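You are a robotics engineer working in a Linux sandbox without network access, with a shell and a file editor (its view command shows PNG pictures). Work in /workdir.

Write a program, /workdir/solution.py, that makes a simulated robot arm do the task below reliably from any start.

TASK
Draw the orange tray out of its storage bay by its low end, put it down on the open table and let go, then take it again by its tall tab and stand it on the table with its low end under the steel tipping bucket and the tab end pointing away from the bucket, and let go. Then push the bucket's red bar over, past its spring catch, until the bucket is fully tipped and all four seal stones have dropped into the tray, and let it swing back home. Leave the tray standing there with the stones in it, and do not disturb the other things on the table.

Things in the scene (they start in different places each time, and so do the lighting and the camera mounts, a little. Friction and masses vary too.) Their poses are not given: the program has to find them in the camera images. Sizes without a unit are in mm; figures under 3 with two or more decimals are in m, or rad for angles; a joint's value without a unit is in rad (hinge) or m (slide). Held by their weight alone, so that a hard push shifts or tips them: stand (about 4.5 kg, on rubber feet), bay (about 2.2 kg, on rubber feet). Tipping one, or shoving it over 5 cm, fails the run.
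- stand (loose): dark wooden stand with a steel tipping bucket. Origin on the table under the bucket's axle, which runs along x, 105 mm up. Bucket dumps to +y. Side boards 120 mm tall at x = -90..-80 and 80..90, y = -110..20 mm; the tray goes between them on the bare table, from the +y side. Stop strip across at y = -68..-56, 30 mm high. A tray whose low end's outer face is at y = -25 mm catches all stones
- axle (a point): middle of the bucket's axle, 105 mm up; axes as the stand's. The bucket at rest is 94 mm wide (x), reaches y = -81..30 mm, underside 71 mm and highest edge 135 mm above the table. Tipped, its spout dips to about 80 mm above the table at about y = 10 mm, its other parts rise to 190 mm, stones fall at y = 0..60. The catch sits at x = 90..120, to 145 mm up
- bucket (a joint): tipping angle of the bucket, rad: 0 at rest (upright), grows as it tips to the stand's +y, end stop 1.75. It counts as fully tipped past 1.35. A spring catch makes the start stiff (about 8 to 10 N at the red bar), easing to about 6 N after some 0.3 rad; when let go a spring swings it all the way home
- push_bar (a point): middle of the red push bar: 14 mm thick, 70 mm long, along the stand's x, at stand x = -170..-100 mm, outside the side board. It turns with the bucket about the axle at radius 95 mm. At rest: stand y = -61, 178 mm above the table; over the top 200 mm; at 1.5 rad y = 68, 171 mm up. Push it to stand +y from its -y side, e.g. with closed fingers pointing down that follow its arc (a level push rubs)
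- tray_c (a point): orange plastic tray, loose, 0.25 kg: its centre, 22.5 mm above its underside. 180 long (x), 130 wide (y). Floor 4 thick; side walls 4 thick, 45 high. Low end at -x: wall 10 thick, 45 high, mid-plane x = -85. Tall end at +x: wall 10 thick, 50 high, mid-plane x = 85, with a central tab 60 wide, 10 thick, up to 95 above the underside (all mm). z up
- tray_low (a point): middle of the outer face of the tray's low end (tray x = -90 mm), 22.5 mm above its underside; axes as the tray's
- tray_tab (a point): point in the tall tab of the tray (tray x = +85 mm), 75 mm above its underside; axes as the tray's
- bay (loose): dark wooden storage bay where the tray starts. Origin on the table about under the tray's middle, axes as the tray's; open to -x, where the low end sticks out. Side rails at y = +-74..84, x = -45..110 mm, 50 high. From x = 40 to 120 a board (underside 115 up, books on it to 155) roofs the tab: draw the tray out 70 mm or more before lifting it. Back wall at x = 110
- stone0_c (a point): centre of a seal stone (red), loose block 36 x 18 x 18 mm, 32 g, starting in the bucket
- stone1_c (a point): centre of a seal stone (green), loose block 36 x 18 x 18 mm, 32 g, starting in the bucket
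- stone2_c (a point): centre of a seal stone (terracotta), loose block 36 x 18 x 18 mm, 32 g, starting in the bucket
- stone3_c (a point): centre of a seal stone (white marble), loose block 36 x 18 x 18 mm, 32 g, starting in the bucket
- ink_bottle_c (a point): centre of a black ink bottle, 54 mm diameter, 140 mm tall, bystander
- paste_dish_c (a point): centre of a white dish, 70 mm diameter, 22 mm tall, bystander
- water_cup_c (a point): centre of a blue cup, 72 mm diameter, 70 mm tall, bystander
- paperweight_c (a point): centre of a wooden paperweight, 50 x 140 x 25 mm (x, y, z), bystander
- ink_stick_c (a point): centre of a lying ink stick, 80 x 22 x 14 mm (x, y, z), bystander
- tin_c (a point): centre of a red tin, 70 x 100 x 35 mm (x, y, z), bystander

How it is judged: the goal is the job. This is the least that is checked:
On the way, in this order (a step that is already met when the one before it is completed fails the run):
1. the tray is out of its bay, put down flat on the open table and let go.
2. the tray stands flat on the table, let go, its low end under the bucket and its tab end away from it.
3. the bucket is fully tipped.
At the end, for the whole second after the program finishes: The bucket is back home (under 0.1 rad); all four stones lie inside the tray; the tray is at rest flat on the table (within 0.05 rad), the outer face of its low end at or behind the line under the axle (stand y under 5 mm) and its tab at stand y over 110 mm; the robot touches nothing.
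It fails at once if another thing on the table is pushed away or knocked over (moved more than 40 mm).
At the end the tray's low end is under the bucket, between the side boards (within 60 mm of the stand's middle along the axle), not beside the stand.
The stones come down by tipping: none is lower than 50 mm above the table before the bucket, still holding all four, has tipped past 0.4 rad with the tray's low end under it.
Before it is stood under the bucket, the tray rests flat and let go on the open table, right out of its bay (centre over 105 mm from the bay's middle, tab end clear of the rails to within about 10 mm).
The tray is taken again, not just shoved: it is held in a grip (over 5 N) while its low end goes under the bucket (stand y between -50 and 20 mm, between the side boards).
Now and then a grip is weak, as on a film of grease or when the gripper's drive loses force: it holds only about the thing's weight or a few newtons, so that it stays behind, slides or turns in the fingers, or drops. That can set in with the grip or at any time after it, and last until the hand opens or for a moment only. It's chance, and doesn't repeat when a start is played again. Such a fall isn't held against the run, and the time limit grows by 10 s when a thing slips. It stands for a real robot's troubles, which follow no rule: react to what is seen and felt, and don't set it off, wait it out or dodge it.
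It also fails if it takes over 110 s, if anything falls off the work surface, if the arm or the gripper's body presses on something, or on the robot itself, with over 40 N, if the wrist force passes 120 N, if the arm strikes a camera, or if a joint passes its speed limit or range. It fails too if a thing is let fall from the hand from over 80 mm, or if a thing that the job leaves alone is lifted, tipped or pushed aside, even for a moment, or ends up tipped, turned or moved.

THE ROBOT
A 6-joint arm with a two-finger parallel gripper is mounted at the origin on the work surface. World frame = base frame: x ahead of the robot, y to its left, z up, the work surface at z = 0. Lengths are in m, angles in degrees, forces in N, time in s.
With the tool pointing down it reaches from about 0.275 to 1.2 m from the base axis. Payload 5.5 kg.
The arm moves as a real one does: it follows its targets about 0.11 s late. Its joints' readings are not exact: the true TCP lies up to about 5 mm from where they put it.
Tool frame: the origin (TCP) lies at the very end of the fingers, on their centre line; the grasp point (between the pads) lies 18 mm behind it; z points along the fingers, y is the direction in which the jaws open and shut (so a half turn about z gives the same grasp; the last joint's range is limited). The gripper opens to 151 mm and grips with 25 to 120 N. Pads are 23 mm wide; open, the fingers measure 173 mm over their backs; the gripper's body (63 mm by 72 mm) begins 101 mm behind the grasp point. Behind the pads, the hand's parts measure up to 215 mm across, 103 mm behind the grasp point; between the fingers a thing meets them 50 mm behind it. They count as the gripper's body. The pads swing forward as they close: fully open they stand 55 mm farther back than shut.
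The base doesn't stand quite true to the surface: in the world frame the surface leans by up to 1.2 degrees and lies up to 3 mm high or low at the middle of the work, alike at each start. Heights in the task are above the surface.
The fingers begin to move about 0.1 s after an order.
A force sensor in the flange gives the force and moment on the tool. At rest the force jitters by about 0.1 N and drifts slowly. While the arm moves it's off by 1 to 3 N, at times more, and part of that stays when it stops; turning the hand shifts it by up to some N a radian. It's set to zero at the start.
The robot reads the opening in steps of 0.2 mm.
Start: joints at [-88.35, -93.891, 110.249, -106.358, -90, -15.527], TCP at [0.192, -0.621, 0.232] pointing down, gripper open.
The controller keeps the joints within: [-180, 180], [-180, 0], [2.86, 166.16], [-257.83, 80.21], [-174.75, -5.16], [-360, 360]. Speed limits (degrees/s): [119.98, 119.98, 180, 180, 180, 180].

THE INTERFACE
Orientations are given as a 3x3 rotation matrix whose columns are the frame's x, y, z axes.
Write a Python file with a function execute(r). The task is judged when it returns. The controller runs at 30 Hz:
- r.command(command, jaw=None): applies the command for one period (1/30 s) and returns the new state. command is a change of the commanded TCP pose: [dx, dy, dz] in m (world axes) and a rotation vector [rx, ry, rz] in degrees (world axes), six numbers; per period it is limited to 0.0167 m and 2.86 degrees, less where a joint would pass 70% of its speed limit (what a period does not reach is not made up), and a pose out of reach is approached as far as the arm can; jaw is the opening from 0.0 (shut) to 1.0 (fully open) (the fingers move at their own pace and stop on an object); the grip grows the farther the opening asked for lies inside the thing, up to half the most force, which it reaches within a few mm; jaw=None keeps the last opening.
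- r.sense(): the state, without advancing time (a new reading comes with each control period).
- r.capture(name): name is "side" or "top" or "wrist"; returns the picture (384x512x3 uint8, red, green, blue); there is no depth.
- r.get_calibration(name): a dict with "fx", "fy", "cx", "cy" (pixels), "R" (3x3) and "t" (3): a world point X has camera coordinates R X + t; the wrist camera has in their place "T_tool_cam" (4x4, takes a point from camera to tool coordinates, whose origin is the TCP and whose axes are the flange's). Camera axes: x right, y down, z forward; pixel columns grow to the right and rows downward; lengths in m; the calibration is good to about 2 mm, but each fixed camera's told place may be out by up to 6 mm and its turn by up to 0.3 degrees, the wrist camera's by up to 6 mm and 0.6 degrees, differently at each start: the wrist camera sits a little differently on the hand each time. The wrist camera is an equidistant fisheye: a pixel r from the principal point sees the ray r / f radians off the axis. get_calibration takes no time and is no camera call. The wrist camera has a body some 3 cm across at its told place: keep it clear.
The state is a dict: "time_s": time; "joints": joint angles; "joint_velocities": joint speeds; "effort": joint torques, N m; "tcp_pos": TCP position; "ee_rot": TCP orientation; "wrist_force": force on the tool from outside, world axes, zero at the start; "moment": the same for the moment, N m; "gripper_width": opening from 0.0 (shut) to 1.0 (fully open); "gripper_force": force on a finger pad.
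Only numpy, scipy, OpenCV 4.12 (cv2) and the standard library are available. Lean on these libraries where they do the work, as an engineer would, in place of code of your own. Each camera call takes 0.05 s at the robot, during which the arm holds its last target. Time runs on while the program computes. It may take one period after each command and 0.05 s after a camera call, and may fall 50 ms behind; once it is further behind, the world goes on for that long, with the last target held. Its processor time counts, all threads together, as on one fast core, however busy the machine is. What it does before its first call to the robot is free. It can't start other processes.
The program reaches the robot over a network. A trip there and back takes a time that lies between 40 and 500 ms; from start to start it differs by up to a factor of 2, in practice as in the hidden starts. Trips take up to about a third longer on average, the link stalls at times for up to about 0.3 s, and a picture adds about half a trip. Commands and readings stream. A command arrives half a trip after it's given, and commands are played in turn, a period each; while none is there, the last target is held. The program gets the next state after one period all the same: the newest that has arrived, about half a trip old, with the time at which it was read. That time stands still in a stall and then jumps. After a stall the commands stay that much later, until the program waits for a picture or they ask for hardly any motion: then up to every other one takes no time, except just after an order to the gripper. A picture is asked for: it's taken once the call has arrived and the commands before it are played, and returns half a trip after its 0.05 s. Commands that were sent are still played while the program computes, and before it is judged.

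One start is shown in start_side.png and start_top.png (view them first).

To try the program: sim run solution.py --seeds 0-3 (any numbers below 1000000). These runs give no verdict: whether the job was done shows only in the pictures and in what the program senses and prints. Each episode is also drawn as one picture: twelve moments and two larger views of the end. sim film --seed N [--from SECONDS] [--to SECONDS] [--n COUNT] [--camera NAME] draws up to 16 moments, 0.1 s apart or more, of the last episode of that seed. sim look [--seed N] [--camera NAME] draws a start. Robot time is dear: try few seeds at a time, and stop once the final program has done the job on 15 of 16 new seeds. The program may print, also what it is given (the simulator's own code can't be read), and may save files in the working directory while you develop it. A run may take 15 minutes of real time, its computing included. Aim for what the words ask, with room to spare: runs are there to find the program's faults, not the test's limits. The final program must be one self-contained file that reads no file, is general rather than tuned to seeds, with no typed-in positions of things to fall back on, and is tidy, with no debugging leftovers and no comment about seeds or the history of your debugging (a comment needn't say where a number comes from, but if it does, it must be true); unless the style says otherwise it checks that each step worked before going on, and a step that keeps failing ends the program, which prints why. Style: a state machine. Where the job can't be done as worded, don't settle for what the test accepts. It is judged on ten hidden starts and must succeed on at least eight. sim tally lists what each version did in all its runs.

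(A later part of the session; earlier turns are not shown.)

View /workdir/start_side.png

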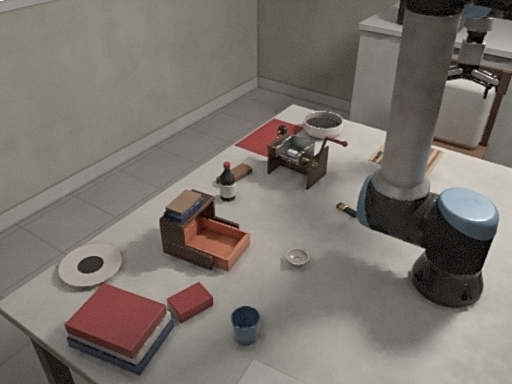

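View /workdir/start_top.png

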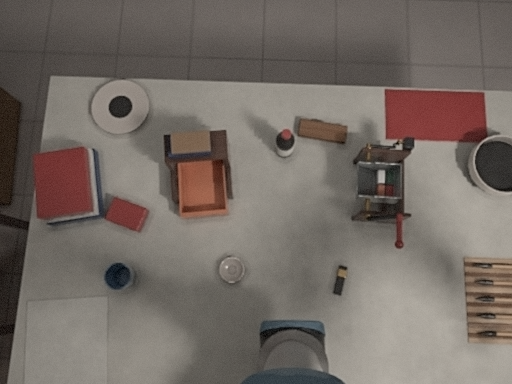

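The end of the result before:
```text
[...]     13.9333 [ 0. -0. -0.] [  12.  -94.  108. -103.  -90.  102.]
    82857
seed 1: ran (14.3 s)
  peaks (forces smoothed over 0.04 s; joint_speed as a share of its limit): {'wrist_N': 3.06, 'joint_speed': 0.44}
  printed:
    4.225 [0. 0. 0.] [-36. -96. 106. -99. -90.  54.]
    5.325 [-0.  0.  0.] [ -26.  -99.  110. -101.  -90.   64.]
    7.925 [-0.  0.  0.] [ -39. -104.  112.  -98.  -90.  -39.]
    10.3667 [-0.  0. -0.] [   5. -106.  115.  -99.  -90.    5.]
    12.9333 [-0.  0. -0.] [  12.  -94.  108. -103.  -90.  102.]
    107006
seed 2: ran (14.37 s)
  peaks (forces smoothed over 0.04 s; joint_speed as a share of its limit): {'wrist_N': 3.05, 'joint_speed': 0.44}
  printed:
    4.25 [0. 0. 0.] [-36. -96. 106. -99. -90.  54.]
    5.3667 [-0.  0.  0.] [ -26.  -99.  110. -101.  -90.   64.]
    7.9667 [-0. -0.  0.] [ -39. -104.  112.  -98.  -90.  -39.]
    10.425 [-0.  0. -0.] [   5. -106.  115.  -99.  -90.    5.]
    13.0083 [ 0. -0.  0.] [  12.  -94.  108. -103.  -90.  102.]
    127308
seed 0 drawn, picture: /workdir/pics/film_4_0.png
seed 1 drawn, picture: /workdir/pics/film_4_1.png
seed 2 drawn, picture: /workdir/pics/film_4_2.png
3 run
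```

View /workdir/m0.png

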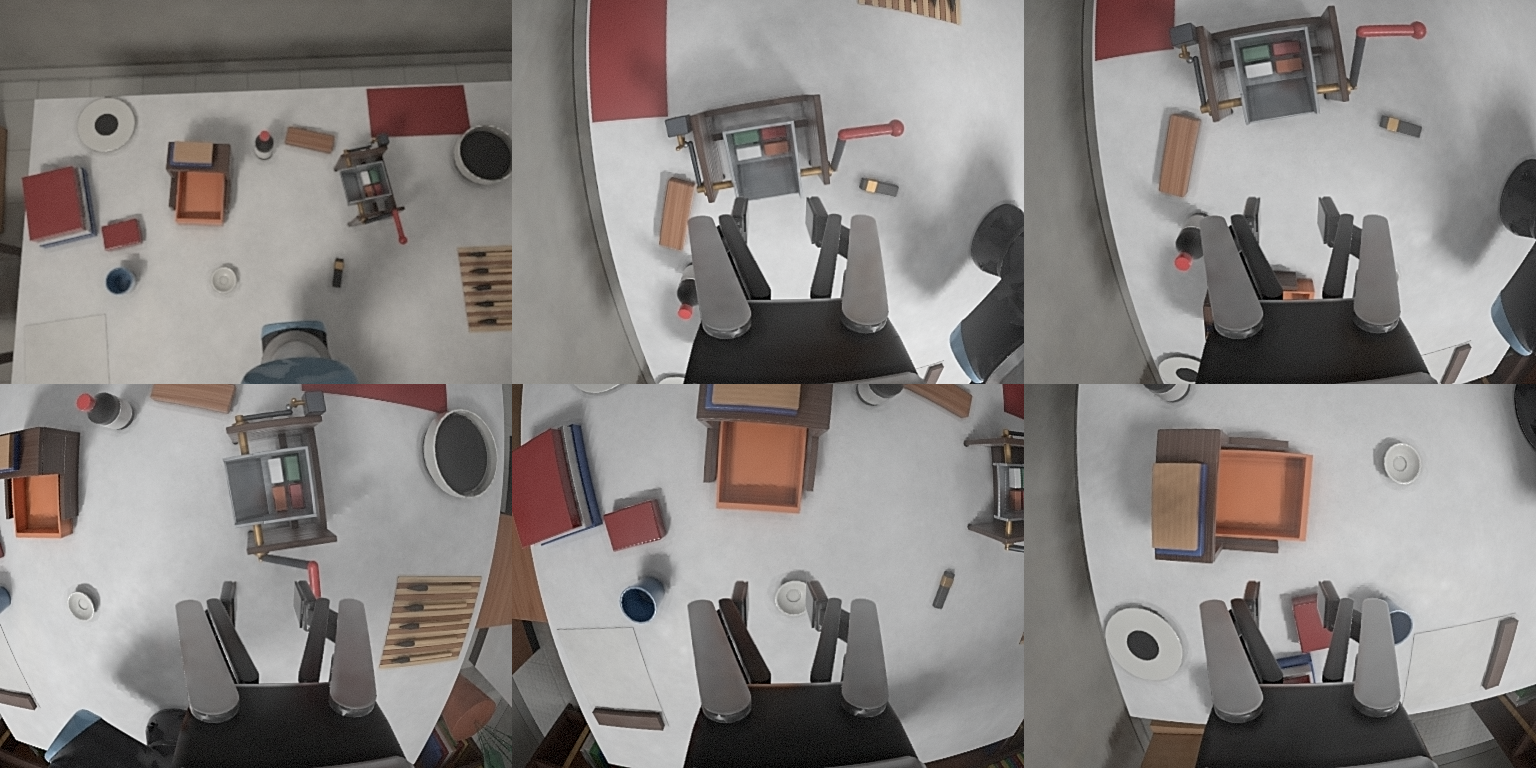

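```bash
cd /workdir; python3 -c "
import pickle,glob,cv2,numpy as np
O=[]
for k,f in enumerate(sorted(glob.glob('d/p1_*'))):
    L=pickle.load(open(f,'rb')); I=[l[1][...,::-1] for l in L]
    O.append(np.hstack([cv2.resize(I[3][0:170,140:440],None,fx=3,fy=3,interpolation=cv2.INTER_CUBIC),cv2.resize(I[4][0:220,180:400],(510,510),interpolation=cv2.INTER_CUBIC),cv2.resize(I[0][110:260,310:460],(510,510),interpolation=cv2.INTER_CUBIC)]))
cv2.imwrite('m.png',np.vstack(O))
"
```

View /workdir/m.png

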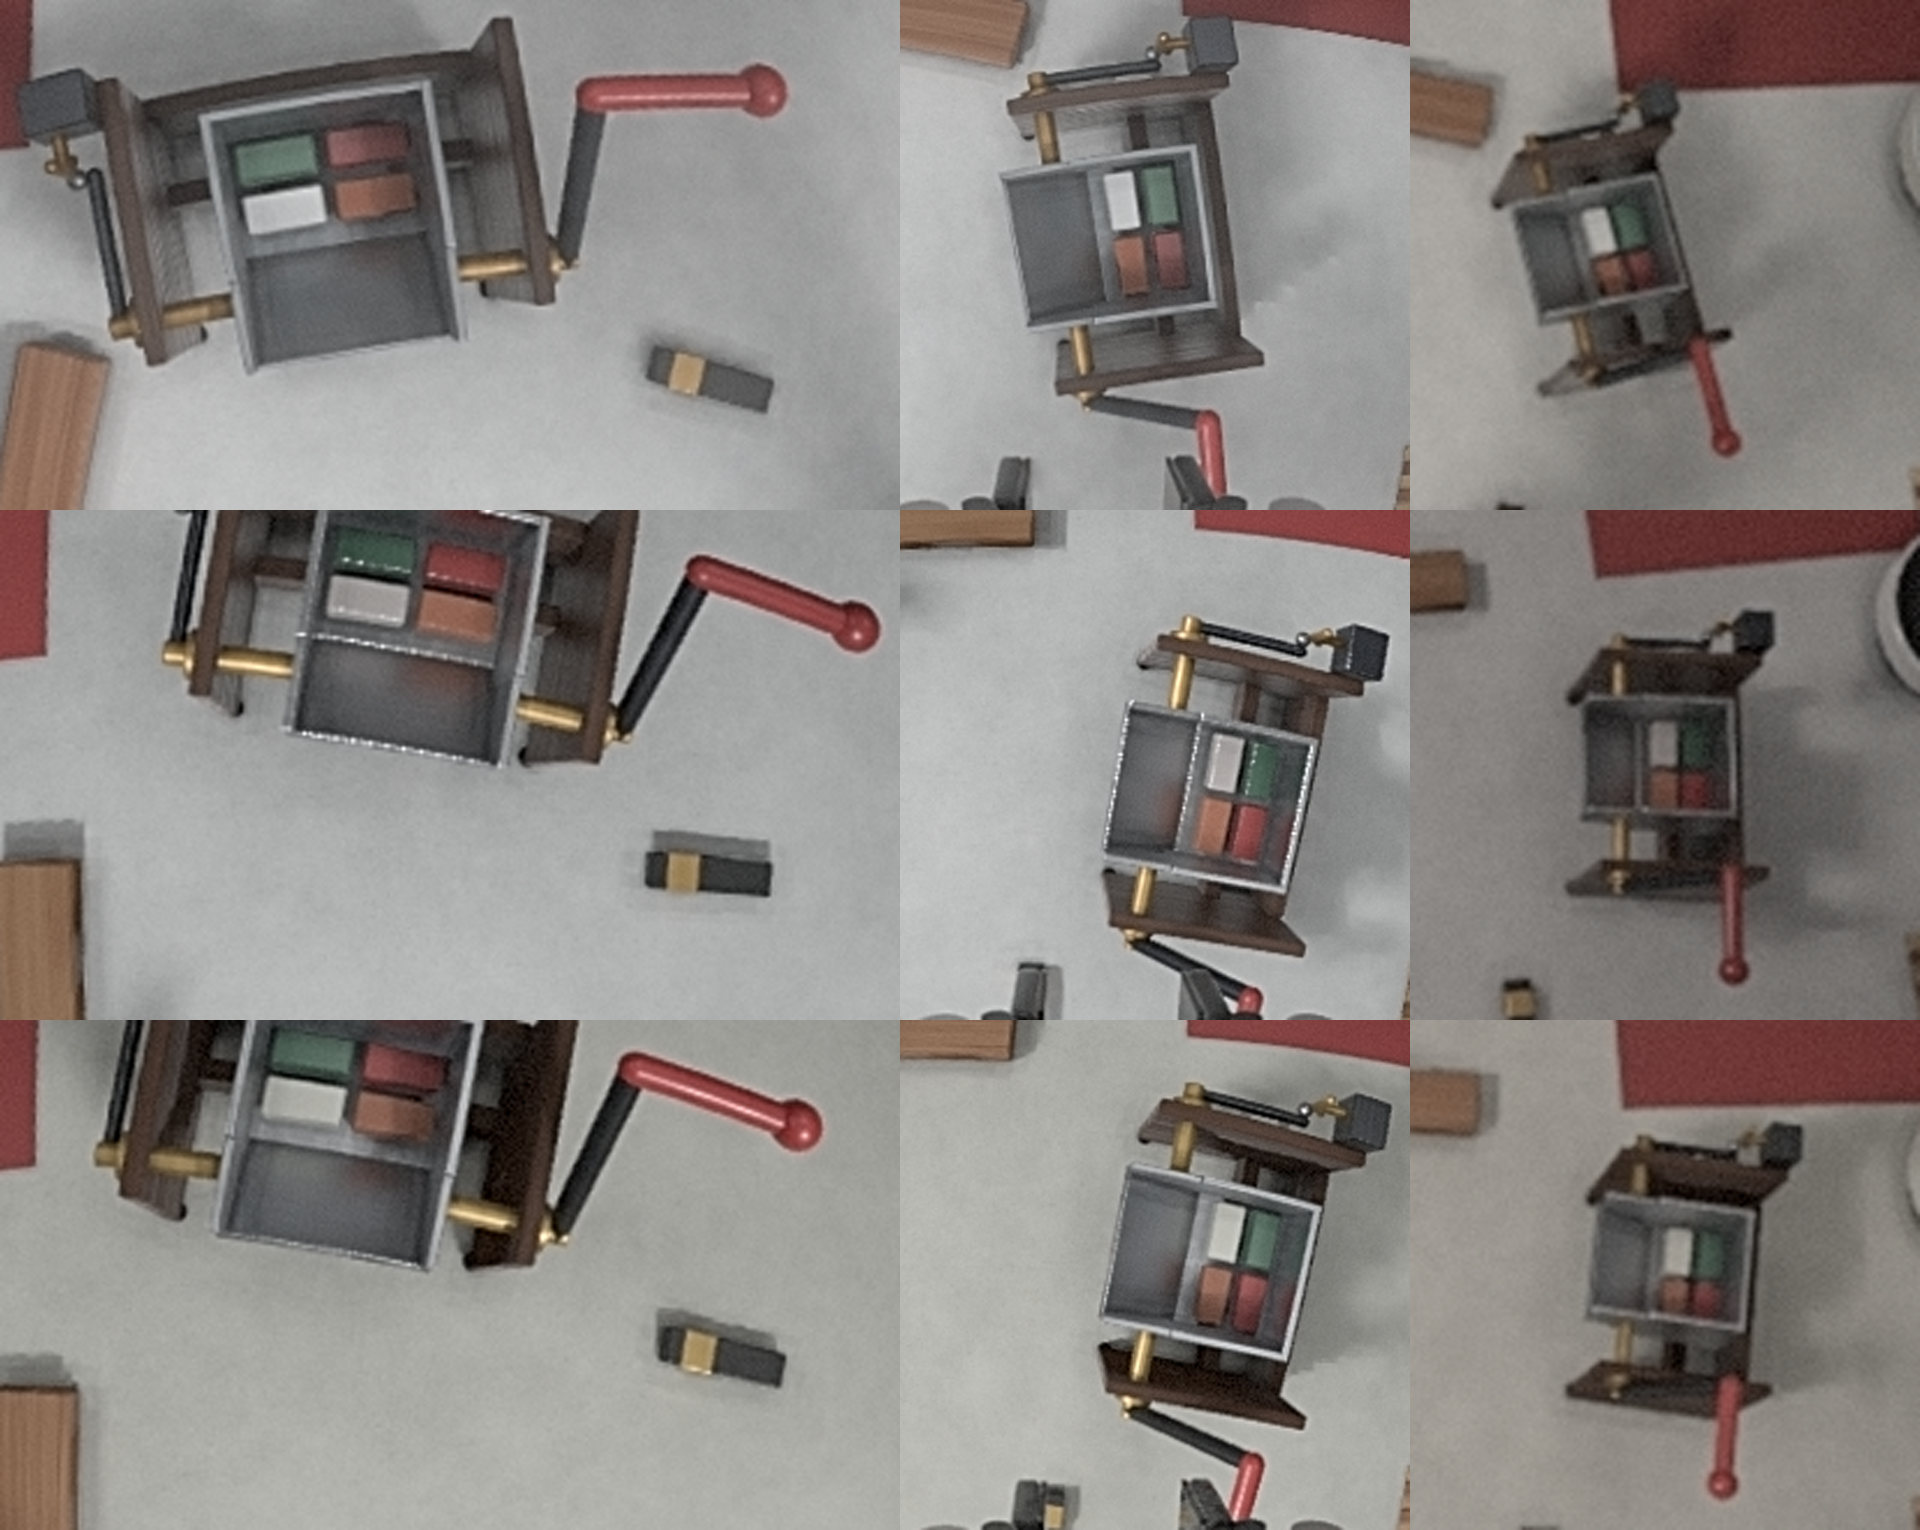

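```bash
cd /workdir; cat mo.txt > p2.py; cat >> p2.py <<'E'
def execute(r):
    a=A(r)
    a.go([.55,-.1,.26],down(-90),jaw=0)
    for xy in ([.52,-.1],[.66,-.04],[.53,.07],[.33,.32],[.33,-.3]):
        a.go([*xy,a.p[2]],down(-90)); a.go([*xy,.012],down(-90)); a.hold(15); f0=a.s['wrist_force'].copy(); L=[]
        for i in range(200):
            a.s=r.command([0,0,-.00013,0,0,0]); a.p[2]-=.00013
            f=(a.s['wrist_force']-f0)[2]; L.append((a.s['tcp_pos'][2],f,a.p[2]))
            if f>2: break
        a.hold(15); print(xy,'contact',round(L[-1][0]*1e3,1),'cmd',round(a.p[2]*1e3,1),'now',round(a.s['tcp_pos'][2]*1e3,1),(a.s['wrist_force']-f0).round(1))
        a.go([*xy,.06 if xy[1]<0 else .26],down(-90))
E
sim run p2.py --seeds 0,2
cat > vis.py <<'E'
import itertools
import cv2
import numpy as np
from scipy.optimize import least_squares
from scipy.spatial.transform import Rotation

MM = 1e-3
def pose(xyz=(0, 0, 0), yaw=0.0):
    T = np.eye(4)
    T[:3, :3] = Rotation.from_euler("z", yaw, degrees=True).as_matrix()
    T[:3, 3] = xyz
    return T
def apply(T, points):
    return np.asarray(points) @ T[:3, :3].T + T[:3, 3]
def heading(T):
    return np.degrees(np.arctan2(T[1, 0], T[0, 0]))
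def boxes(*rows):
    return np.array(rows, float).reshape(-1, 3, 2) * MM

def orangeness(image):
    return (image[..., 0] - image[..., 1]) / np.median(image[..., 1])
def darkness(image):
    return -0.6*np.log(image[..., 1] + 20)

class Model:
    def __init__(self, solid, clutter, feature):
        self.solid, self.clutter, self.feature = solid, clutter, feature
        points, tangents = [], []
        for box in solid:
            for axis in range(3):
                n = max(1, round(np.ptp(box[axis]) / (8 * MM)))
                spans = list(box)
                spans[axis] = box[axis, 0] + np.ptp(box[axis]) * (np.arange(n) + 0.5) / n
                points += itertools.product(*spans)
                tangents += [np.eye(3)[axis]] * (4 * n)
        self.points, self.tangents = np.array(points), np.array(tangents)

TRAY = Model(boxes((-90, 90, -65, 65, 0, 45), (80, 90, -65, 65, 45, 50), (80, 90, -30, 30, 50, 95)), boxes(), orangeness)
BAY = Model(boxes((-45, 110, -84, -74, 0, 50), (-45, 110, 74, 84, 0, 50), (40, 120, -84, 84, 0, 125)),
            boxes((40, 120, -70, 70, 125, 155), (-90,40,-65,65,0,45)), darkness)
STAND = Model(boxes((-90, -80, -110, 20, 0, 120), (80, 90, -110, 20, 0, 120), (-160, -105, -67, -55, 172, 184)),
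              boxes((-47, 47, -81, 30, 71, 135), (90, 120, -115, 8, 95, 145), (-80,80,-110,-56,0,40), (-80,80,-110,-100,0,100),
                    (-104,104,-6,6,99,111), (-104,-94,-68,6,99,184),(-180,-160,-71,-51,168,188)), darkness)

def first_hit(T, blocks, origin, rays):
    inv = np.linalg.inv(T)
    d = rays @ inv[:3, :3].T
    t = (blocks - apply(inv, origin)[:, None])[None] / (d[:, None, :, None] + 1e-12)
    near, far = t.min(3).max(2), t.max(3).min(2)
    return np.where((near < far) & (far > 0), near, np.inf).min(1, initial=np.inf)

class View:
    def __init__(self, image, calibration, tool):
        self.image = cv2.GaussianBlur(image.astype(np.float32), (0, 0), 0.7)
        self.focal = np.array([calibration["fx"], calibration["fy"]])
        self.centre = np.array([calibration["cx"], calibration["cy"]])
        self.fisheye = "T_tool_cam" in calibration
        self.tool = tool
        if self.fisheye:
            self.from_world = np.linalg.inv(tool @ calibration["T_tool_cam"])
        else:
            self.from_world = pose(calibration["t"])
            self.from_world[:3, :3] = calibration["R"]
        self.origin = np.linalg.inv(self.from_world)[:3, 3]
        self.features = {f: f(self.image) for f in (orangeness, darkness)}
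    def project(self, points):
        c = apply(self.from_world, points)
        if self.fisheye:
            r = np.hypot(c[..., 0], c[..., 1]) + 1e-12
            scale = np.arctan2(r, c[..., 2]) / r
        else:
            scale = 1 / c[..., 2]
        return c[..., :2] * scale[..., None] * self.focal + self.centre
    def rays(self, pixels):
        q = (pixels - self.centre) / self.focal
        r = np.linalg.norm(q, axis=-1, keepdims=True) + 1e-12
        angle = r if self.fisheye else np.arctan(r)
        return np.concatenate([q / r * np.sin(angle), np.cos(angle)], -1) @ self.from_world[:3, :3]
    def on_plane(self, pixels, z):
        d = self.rays(pixels)
        return self.origin + d * (z - self.origin[2]) / d[..., 2:]

def sample(image, pixels):
    p = pixels.astype(np.float32)
    return cv2.remap(image, p[..., 0], p[..., 1], cv2.INTER_LINEAR, borderMode=cv2.BORDER_REPLICATE)

HAND = boxes((-18,18,-42,42,-45,5),(-22,22,-75,75,-130,-35),(-40,40,-60,60,-200,-100))
def outline(view, model, T, hidden_by):
    world = apply(T, model.points)
    uv = view.project(world)
    along = view.project(apply(T, model.points + MM * model.tangents)) - uv
    normal = along[:, ::-1] * (1, -1) / (np.linalg.norm(along, axis=1, keepdims=True) + 1e-9)
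    a, b = (np.isfinite(first_hit(T, model.solid, view.origin, view.rays(uv + k * normal))) for k in (0.3, -0.3))
    normal[a] *= -1
    keep = (a != b) & np.all((uv > 3) & (uv < (508, 380)), axis=1)
    world, uv, normal, points = world[keep], uv[keep], normal[keep], model.points[keep]
    keep = np.isinf(first_hit(T, model.clutter, view.origin, view.rays(uv + 2 * normal)))
    keep &= np.isinf(first_hit(T, model.solid, view.origin, view.rays(uv + 3 * normal)))
    distance = np.linalg.norm(world - view.origin, axis=1)
    for frame, blocks in [(view.tool, HAND), *hidden_by]:
        keep &= first_hit(frame, blocks, view.origin, view.rays(uv)) > distance
    return points[keep], uv[keep], normal[keep]

def find_edges(feature, uv, normal, reach):
    steps = np.arange(-reach - 2, reach + 3)
    profile = sample(feature, uv[:, None] + steps[:, None] * normal[:, None])
    drop = profile[:, :-2] - profile[:, 2:]
    k = 1 + np.argmax(drop[:, 1:-1] * (1 - 0.5 * (steps[2:-2] / reach) ** 2), axis=1)
    before, peak, after = (drop[np.arange(len(k)), k + i] for i in (-1, 0, 1))
    offset = steps[k + 1] + np.clip((after - before) / np.maximum(2 * (2 * peak - before - after), 1e-6), -1, 1)
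    return offset, np.clip((peak - 0.03) / 0.07, 0, 1)

FLAT=(0,1,5); FREE=(0,1,2,3,4,5)
def fit(model, T, views, axes=FLAT, hidden_by=(), reaches=(12, 8, 5, 3, 3)):
    def moved(x):
        d = np.zeros(6); d[list(axes)] = x[:len(axes)]
        step = pose(d[:3] * MM)
        step[:3, :3] = Rotation.from_rotvec(d[3:], degrees=True).as_matrix()
        return T @ step
    slack = np.repeat([2.0 if v.fisheye else 3.0 for v in views], 2)
    x = np.zeros(len(axes) + 2 * len(views))
    for reach in reaches:
        matches = []
        for view, shift in zip(views, x[len(axes):].reshape(-1, 2)):
            points, uv, normal = outline(view, model, moved(x), hidden_by)
            if len(points) == 0:
                return T, 0.0
            offset, weight = find_edges(view.features[model.feature], uv + shift, normal, reach)
            matches.append((view, points, uv + shift + offset[:, None] * normal, normal, weight))
        def misses(x):
            now, shifts = moved(x), x[len(axes):].reshape(-1, 2)
            return np.concatenate([((v.project(apply(now, p)) + s - edge) * n).sum(1) for (v, p, edge, n, _), s in zip(matches, shifts)])
        weight = np.concatenate([m[4] for m in matches])
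        def residuals(x):
            return np.r_[misses(x) * weight, 0.01 * x[:len(axes)], 0.6*x[len(axes):] / slack]
        x = least_squares(residuals, x, loss="cauchy", f_scale=reach / 4, max_nfev=6).x
    return moved(x), float(np.mean(weight * (abs(misses(x)) < 1.5)))

def blobs(mask, least):
    n, labels, stats, _ = cv2.connectedComponentsWithStats(mask.astype(np.uint8))
    return [np.argwhere(labels == i)[:, ::-1].astype(float) for i in range(1, n) if stats[i, cv2.CC_STAT_AREA] >= least]

def rectangle(view, pixels, z):
    centre, size, angle = cv2.minAreaRect((view.on_plane(pixels, z)[:, :2] / MM).astype(np.float32))
    return np.array([*centre, 0]) * MM, max(size) * MM, min(size) * MM, angle + 90 * (size[1] > size[0])

def coloured(view, hues, saturation):
    h, s, v = cv2.split(cv2.cvtColor(view.image / 255, cv2.COLOR_RGB2HSV))
    return ((h - hues[0]) % 360 < hues[1] - hues[0]) & (s > saturation) & (view.features[orangeness] > 0.15)

def stand_guesses(top):
    for pixels in blobs(coloured(top, (-20, 14), 0.35), 60):
        centre, length, width, angle = rectangle(top, pixels, 0.178)
        if 0.06 < length < 0.12 and width < 0.035:
            for turn in (0, 180):
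                yield pose(centre, angle + turn) @ pose((0.137, 0.061, 0))
def tray_guesses(top):
    for pixels in blobs(coloured(top, (7, 28), 0.42), 600):
        centre, length, width, angle = rectangle(top, pixels, 0.04)
        if 0.09 < width < 0.17 and length < 0.22:
            for turn in (0, 90, 180, 270):
                yield pose(centre, angle + turn) @ pose((0.09-(length if turn%180==0 else width)/2, 0, 0))
E
cat > t1.py <<'E'
from vis import *
import pickle,glob,time
def mk(l):
    T=pose(l[3]['tcp_pos']); T[:3,:3]=l[3]['ee_rot']; return View(l[1],l[2],T)
def sh(T): return f"{(T[:3,3]*1e3).round(1)} {Rotation.from_matrix(T[:3,:3]).as_euler('xyz',degrees=True).round(1)}"
def draw(v,items,k=3):
    im=cv2.resize(v.image[...,::-1].clip(0,255).astype(np.uint8),None,fx=k,fy=k,interpolation=cv2.INTER_CUBIC)
    for m,T,h in items:
        for u in outline(v,m,T,h)[1]: cv2.circle(im,tuple(((u+.5)*k).astype(int)),1,(0,255,0) if m is not BAY else (255,255,0),-1)
    return im
if __name__=='__main__':
  for k,f in enumerate(sorted(glob.glob('d/p1_*'))):
    V=[mk(l) for l in pickle.load(open(f,'rb'))]; print(f)
    t=time.time()
    c=[fit(STAND,g,V[:2]) for g in stand_guesses(V[0])]; print('stand',[round(x[1],2) for x in c]); S=max(c,key=lambda x:x[1])[0]; print(sh(S),time.time()-t)
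    for i in ([0],[1],[2],[3],[4],[2,4],[2,3,4]):
        T,q=fit(STAND,S,[V[j] for j in i]); print('  ',i,sh(T),round(q,2))
    S=T; T,q=fit(STAND,S,V[2:5],FREE); print('  free',sh(T),q)
    c=[fit(BAY,g,V[:2]) for g in tray_guesses(V[0])]; print('bay',[round(x[1],2) for x in c]); B=max(c,key=lambda x:x[1])[0]; print(sh(B))
    B,q=fit(BAY,B,V[5:7]); print(sh(B),q)
    hid=[(B,boxes((40,120,-84,84,115,155),(-45, 110, -84, -74, 0, 50), (-45, 110, 74, 84, 0, 50),(40,120,-84,-74,0,115),(40,120,74,84,0,115),(110,120,-84,84,0,115)))]
    for i in ([0],[1],[5],[6],[5,6]):
        T,q=fit(TRAY,B,[V[j] for j in i],hidden_by=hid); print('  ',i,sh(T),round(q,2))
    T2,q=fit(TRAY,T,[V[1],V[5],V[6]],FREE,hid); print('  free',sh(T2),q)
    it=[(STAND,S,()),(BAY,B,()),(TRAY,T,hid)]
    cv2.imwrite(f'm{k}.png',np.vstack([np.hstack([draw(V[i],it,2) for i in j]) for j in ([1,2],[4,6])]))
E
python3 t1.py
```

View /workdir/m0.png

```text
seed 0: ran (35.23 s)
  peaks (forces smoothed over 0.04 s; joint_speed as a share of its limit): {'wrist_N': 60.85, 'joint_speed': 0.54}
  printed:
    [0.52, -0.1] contact -1.2 cmd -2.7 now -1.5 [-22.8  12.5  51.8]
    [0.66, -0.04] contact -0.1 cmd -1.5 now -0.3 [-17.1   4.7  35.1]
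    [0.53, 0.07] contact -1.8 cmd -3.3 now -2.1 [-27.3   4.7  54.8]
    [0.33, 0.32] contact 12.0 cmd 11.5 now 11.5 [-0.5  0.6  2. ]
    [0.33, -0.3] contact 9.6 cmd 7.7 now 7.7 [ 0.1 -0.1  1.7]
seed 2: ran (42.48 s)
  peaks (forces smoothed over 0.04 s; joint_speed as a share of its limit): {'wrist_N': 92.71, 'joint_speed': 0.54}
  printed:
    [0.52, -0.1] contact -1.2 cmd -2.3 now -1.5 [-16.2   8.8  36.4]
    [0.66, -0.04] contact -0.1 cmd -1.1 now -0.3 [-11.6   4.1  24.9]
    [0.53, 0.07] contact -1.7 cmd -3.2 now -2.1 [-24.2   3.8  49.4]
    [0.33, 0.32] contact -4.5 cmd -5.9 now -4.8 [-25.9 -14.3  59. ]
    [0.33, -0.3] contact -2.3 cmd -4.0 now -2.7 [-19.3  38.7  82. ]
seed 0 drawn, picture: /workdir/pics/film_6_0.png
seed 2 drawn, picture: /workdir/pics/film_6_2.png
2 run
d/p1_107006.pk
stand [0.88, 0.19]
[ 619.8 -165.7    0. ] [0.  0.  9.8] 0.10934162139892578
   [0] [ 604.7 -126.1    0. ] [ 0.   0.  10.6] 0.87
   [1] [ 568.  -254.9    0. ] [0.  0.  8.2] 0.93
   [2] [ 609.9 -187.6    0. ] [0.  0.  9.1] 0.82
   [3] [ 605.2 -183.3    0. ] [0.  0.  9.2] 0.86
   [4] [ 632.4 -159.5    0. ] [ 0.   0.  15.6] 0.26
   [2, 4] [ 597.6 -187.5    0. ] [0.  0.  9.5] 0.73
   [2, 3, 4] [ 602.9 -186.2    0. ] [0.  0.  9.3] 0.85
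  free [ 611.6 -186.8   -4.4] [-0.2 -1.2  9.1] 0.8928042650222778
bay [0.4, 0.31, 0.81, 0.38]
[700.9 226.7   0. ] [ 0.   0.  -4.5]
[669.3 208.3   0. ] [ 0.   0.  -3.4] 0.3287602663040161
   [0] [658.5 222.4   0. ] [ 0.   0.  -3.4] 0.54
   [1] [638.  212.3   0. ] [ 0.   0.  -4.6] 0.79
   [5] [665.9 214.1   0. ] [ 0.   0.  -3.4] 0.04
   [6] [673.2 210.3   0. ] [ 0.   0.  -4.6] 0.06
   [5, 6] [669.3 212.7   0. ] [ 0.   0.  -2.5] 0.04
  free [661.8 221.2 -92.6] [-2.5  2.3 -4.7] 0.3607696294784546
d/p1_127308.pk
stand [0.24, 0.84]
[ 627.5 -272.8    0. ] [ 0.   0.  -7.9] 0.09455156326293945
   [0] [ 617.5 -248.4    0. ] [ 0.   0.  -7.6] 0.81
   [1] [ 573.3 -342.3    0. ] [ 0.   0.  -9.1] 0.9
   [2] [ 674.4 -263.2    0. ] [ 0.   0.  -2.4] 0.32
   [3] [ 615.1 -293.7    0. ] [  0.    0.  -19.9] 0.31
   [4] [ 694.6 -258.4    0. ] [ 0.   0.  -8.4] 0.56
   [2, 4] [ 690.2 -284.6    0. ] [ 0.   0.  -7.6] 0.45
   [2, 3, 4] [ 613.7 -266.6    0. ] [ 0.   0.  -4.8] 0.25
  free [ 609.7 -282.3   19.4] [ -6.  -13.3 -10.7] 0.4967780113220215
bay [0.5, 0.46, 0.9, 0.41]
[716.2 238.1   0. ] [ 0.   0.  -6.2]
[714.6 252.8   0. ] [ 0.   0.  -6.8] 0.509792149066925
   [0] [691.8 214.4   0. ] [ 0.   0.  -5.4] 0.76
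   [1] [702.6 246.2   0. ] [ 0.   0.  -7.1] 0.85
   [5] [692.8 246.6   0. ] [ 0.   0.  -6.4] 0.51
   [6] [703.8 252.7   0. ] [ 0.   0.  -6.6] 0.49
   [5, 6] [702.5 248.5   0. ] [ 0.   0.  -6.5] 0.52
  free [683.2 254.8   1.9] [ 0.6  0.5 -6.5] 0.8100860714912415
d/p1_82857.pk
stand [0.13, 0.95]
[ 651.7 -239.2    0. ] [ 0.   0.  -9.9] 0.08943295478820801
   [0] [ 629.2 -211.1    0. ] [ 0.   0.  -9.4] 0.98
   [1] [ 632.6 -292.9    0. ] [ 0.   0.  -9.6] 1.0
   [2] [ 626.3 -274.1    0. ] [  0.    0.  -12.5] 0.35
   [3] [ 688.6 -272.2    0. ] [  0.    0.  -10.7] 0.6
   [4] [ 657.  -249.7    0. ] [  0.    0.  -10.6] 0.28
   [2, 4] [ 651.9 -295.     0. ] [  0.    0.  -14.1] 0.3
   [2, 3, 4] [ 707.2 -228.7    0. ] [  0.    0.  -11.9] 0.29
  free [ 715.7 -274.6  -49.3] [ -8.1  -8.3 -13.4] 0.31862279772758484
bay [0.57, 0.43, 0.95, 0.44]
[702.5 230.5   0. ] [ 0.   0.  -1.4]
[695.  240.1   0. ] [ 0.   0.  -1.2] 0.5141363739967346
   [0] [679.2 208.    0. ] [ 0.   0.  -1.1] 0.9
   [1] [675.4 230.3   0. ] [ 0.   0.  -1.9] 0.84
   [5] [692.5 241.8   0. ] [ 0.   0.  -1.7] 0.55
   [6] [670.4 226.2   0. ] [ 0.   0.  -1.4] 0.81
   [5, 6] [671.3 238.5   0. ] [ 0.   0.  -1.4] 0.68
  free [671.4 244.7   5.2] [ 1.3 -0.8 -1.3] 0.865250289440155
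```

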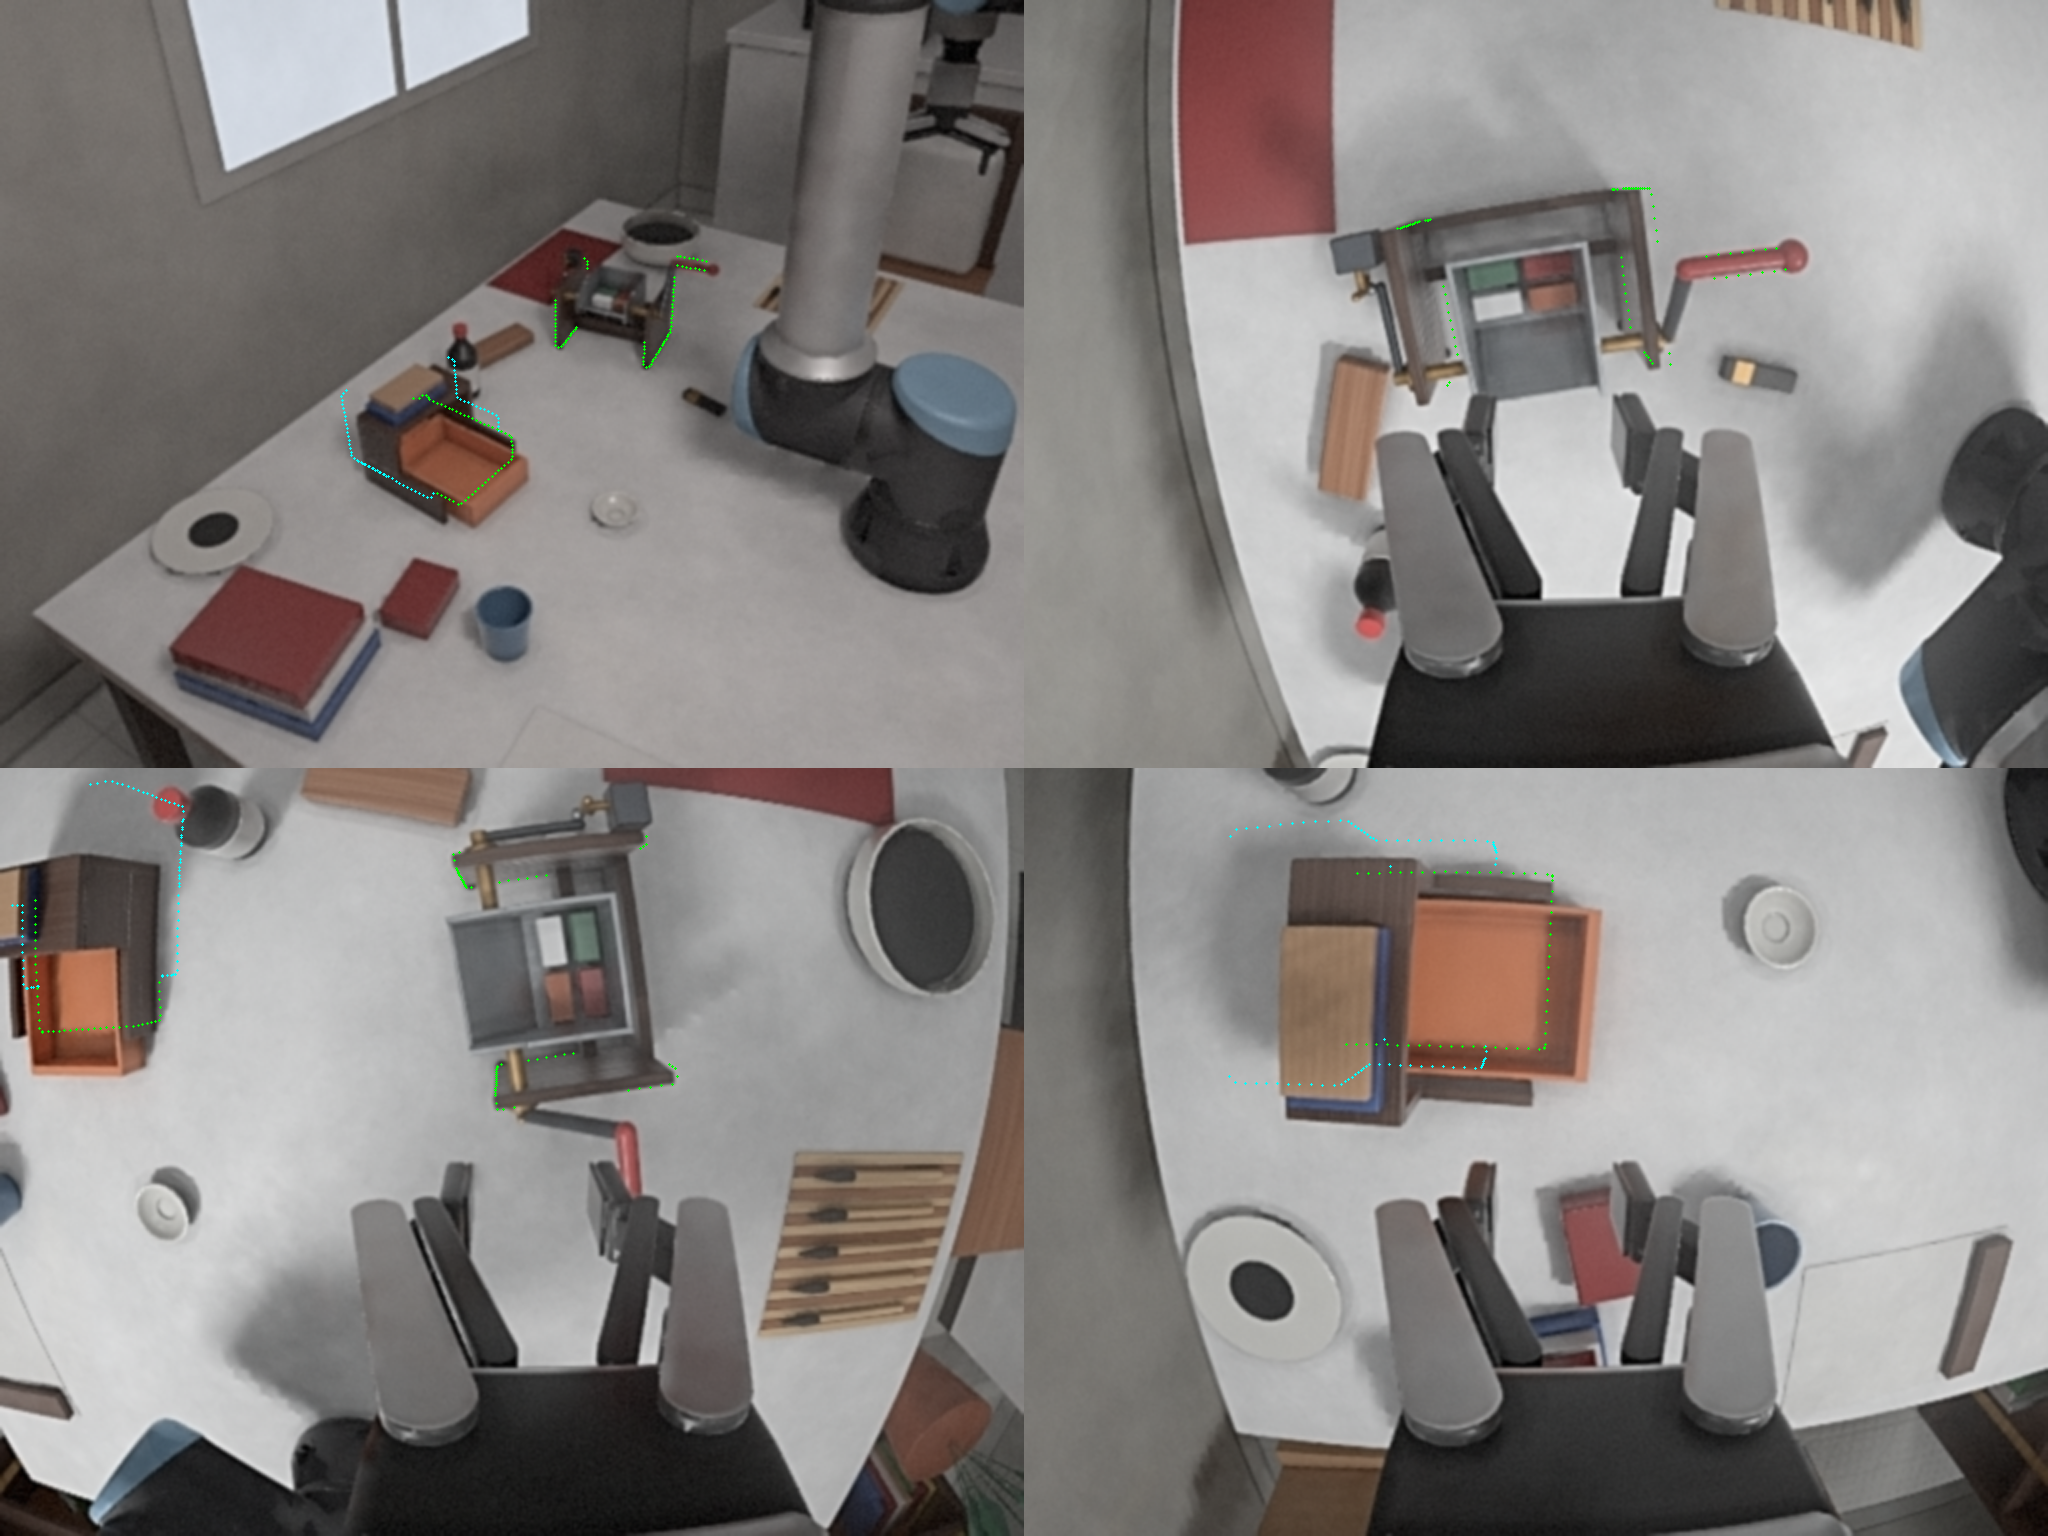

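```bash
cd /workdir; python3 - <<'E'
s=open('vis.py').read()
old=s[s.index("        weight = np.concatenate([m[4]"):s.index("    return moved(x), float")]
new='''        strength = np.concatenate([m[4] for m in matches])
        for _ in range(3):
            weight = strength / np.hypot(1, misses(x) / (reach / 4))
            x = least_squares(lambda x: np.r_[misses(x) * weight, x * prior], x, method="lm", max_nfev=2 * len(x) + 2).x
'''
s=s.replace(old,new).replace("np.mean(weight * (abs","np.mean(strength * (abs")
s=s.replace("    slack = np.repeat([2.0 if v.fisheye else 3.0 for v in views], 2)\n","    prior = np.r_[np.full(len(axes), 0.02), np.repeat([1.0 if v.fisheye else 0.7 for v in views], 2)]\n")
s=s.replace("(40, 120, -84, 84, 0, 125))","(40, 120, -94, 94, 0, 125))")
open('vis.py','w').write(s)
E
sed -i 's/(40,120,-84,84,115,155)/(40,120,-94,94,115,125),(40,120,-30,94,115,155)/' t1.py; python3 t1.py
```

View /workdir/m0.png

```text
d/p1_107006.pk
stand [0.87, 0.17]
[ 600.6 -174.9    0. ] [0.  0.  9.4] 0.13876914978027344
   [0] [ 600.4 -171.9    0. ] [0.  0.  9.7] 0.89
   [1] [ 605.6 -190.     0. ] [0.  0.  9.4] 0.9
   [2] [ 610.7 -186.3    0. ] [0.  0.  9.2] 0.83
   [3] [ 611.2 -186.2    0. ] [0.  0.  8.9] 0.86
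   [4] [ 603.4 -185.2    0. ] [0.  0.  9.2] 0.8
   [2, 4] [ 607.  -185.7    0. ] [0.  0.  9.3] 0.81
   [2, 3, 4] [ 608.5 -185.9    0. ] [0.  0.  9.2] 0.83
  free [ 609.7 -186.2   -4.2] [-0.1 -1.   9.1] 0.8851986527442932
bay [0.23, 0.19, 0.59, 0.28]
[611.2 240.8   0. ] [  0.   0. -11.]
[618.3 237.7   0. ] [  0.    0.  -10.8] 0.39648711681365967
   [0] [625.2 247.6   0. ] [ 0.   0.  -2.6] 0.99
   [1] [624.2 235.9   0. ] [ 0.   0.  -3.7] 0.94
   [5] [627.4 238.1   0. ] [ 0.   0.  -3.7] 0.99
   [6] [635.1 235.8   0. ] [ 0.   0.  -3.8] 0.98
   [5, 6] [631.4 237.    0. ] [ 0.   0.  -3.7] 0.98
  free [631.8 237.4   3.4] [ 0.8 -0.8 -3.7] 0.9795718789100647
d/p1_127308.pk
stand [0.24, 0.86]
[ 597.6 -237.3    0. ] [ 0.   0.  -8.2] 0.1215662956237793
   [0] [ 594.5 -238.1    0. ] [ 0.   0.  -8.2] 0.78
   [1] [ 603.3 -236.8    0. ] [ 0.   0.  -8.2] 0.9
   [2] [ 587.3 -237.2    0. ] [ 0.  0. -9.] 0.86
   [3] [ 586.8 -240.5    0. ] [  0.    0.  -10.2] 0.77
   [4] [ 583.7 -248.3    0. ] [ 0.   0.  -9.3] 0.73
   [2, 4] [ 585.7 -241.7    0. ] [ 0.   0.  -9.4] 0.77
   [2, 3, 4] [ 585.6 -241.5    0. ] [ 0.   0.  -9.8] 0.76
  free [ 584.7 -244.6   -5.3] [-1.5 -0.2 -9.2] 0.8325772881507874
bay [0.34, 0.33, 0.56, 0.23]
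[684.2 257.7   0. ] [  0.    0.  -11.9]
[694.4 258.4   0. ] [ 0.   0.  -6.8] 0.37735849618911743
   [0] [692.5 260.5   0. ] [ 0.   0.  -4.9] 0.88
   [1] [691.9 261.3   0. ] [ 0.   0.  -6.7] 0.88
   [5] [678.7 250.3   0. ] [ 0.   0.  -6.3] 0.98
   [6] [680.2 256.9   0. ] [ 0.   0.  -6.3] 0.88
   [5, 6] [679.5 253.4   0. ] [ 0.   0.  -6.4] 0.92
  free [680.4 254.8   1.5] [ 1.3 -0.2 -6.5] 0.8878195881843567
d/p1_82857.pk
stand [0.14, 0.98]
[ 617.7 -238.1    0. ] [  0.    0.  -10.2] 0.1178586483001709
   [0] [ 619.3 -237.2    0. ] [  0.    0.  -10.2] 0.99
   [1] [ 615.6 -240.9    0. ] [  0.    0.  -10.3] 0.96
   [2] [ 615.7 -240.9    0. ] [  0.    0.  -10.2] 0.8
   [3] [ 616.3 -242.1    0. ] [  0.    0.  -10.6] 0.75
   [4] [ 609.8 -245.9    0. ] [ 0.   0.  -9.2] 0.89
   [2, 4] [ 613.6 -242.8    0. ] [  0.    0.  -10.3] 0.83
   [2, 3, 4] [ 614.4 -242.5    0. ] [  0.    0.  -10.4] 0.79
  free [ 6.147e+02 -2.458e+02  4.000e-01] [-1.5 -0.6 -9.8] 0.8546499013900757
bay [0.35, 0.32, 0.56, 0.33]
[669.4 244.1   0. ] [ 0.   0.  -7.1]
[678.5 245.3   0. ] [ 0.   0.  -4.1] 0.4681077003479004
   [0] [677.1 249.1   0. ] [ 0.   0.  -0.7] 0.96
   [1] [662.8 249.6   0. ] [ 0.   0.  -1.4] 0.84
   [5] [667.4 243.5   0. ] [ 0.   0.  -1.5] 0.97
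   [6] [671.6 245.7   0. ] [ 0.   0.  -1.3] 0.94
   [5, 6] [669.6 244.7   0. ] [ 0.   0.  -1.3] 0.96
  free [670.2 246.1   4.3] [ 1.6 -1.  -1.3] 0.9260838031768799
```

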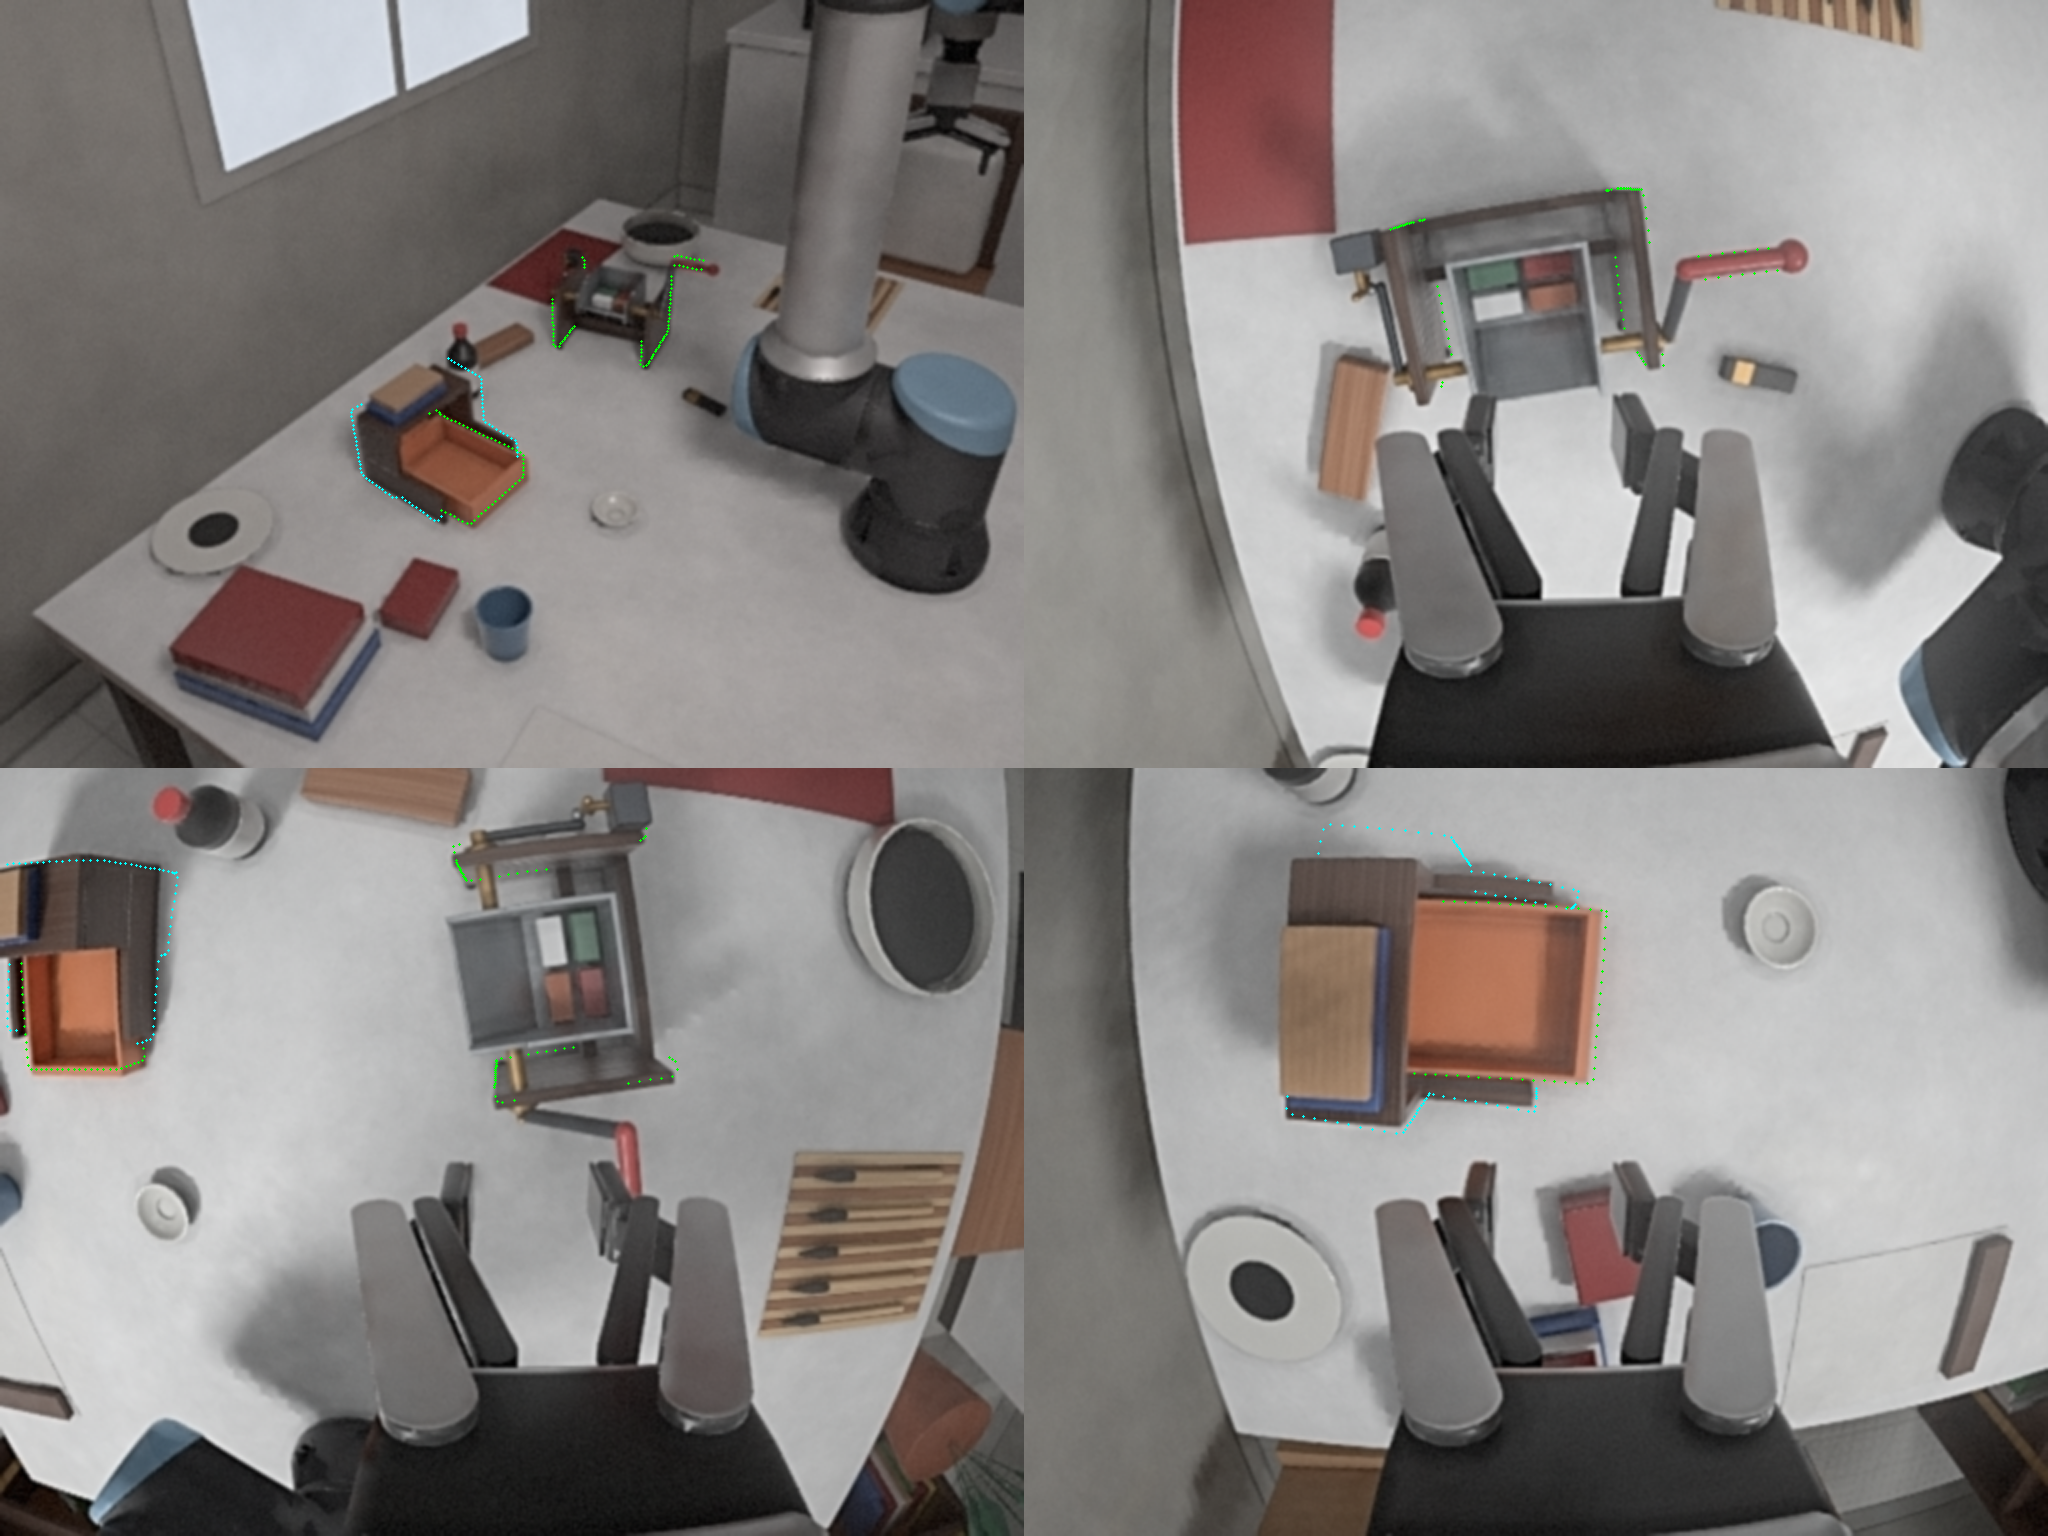

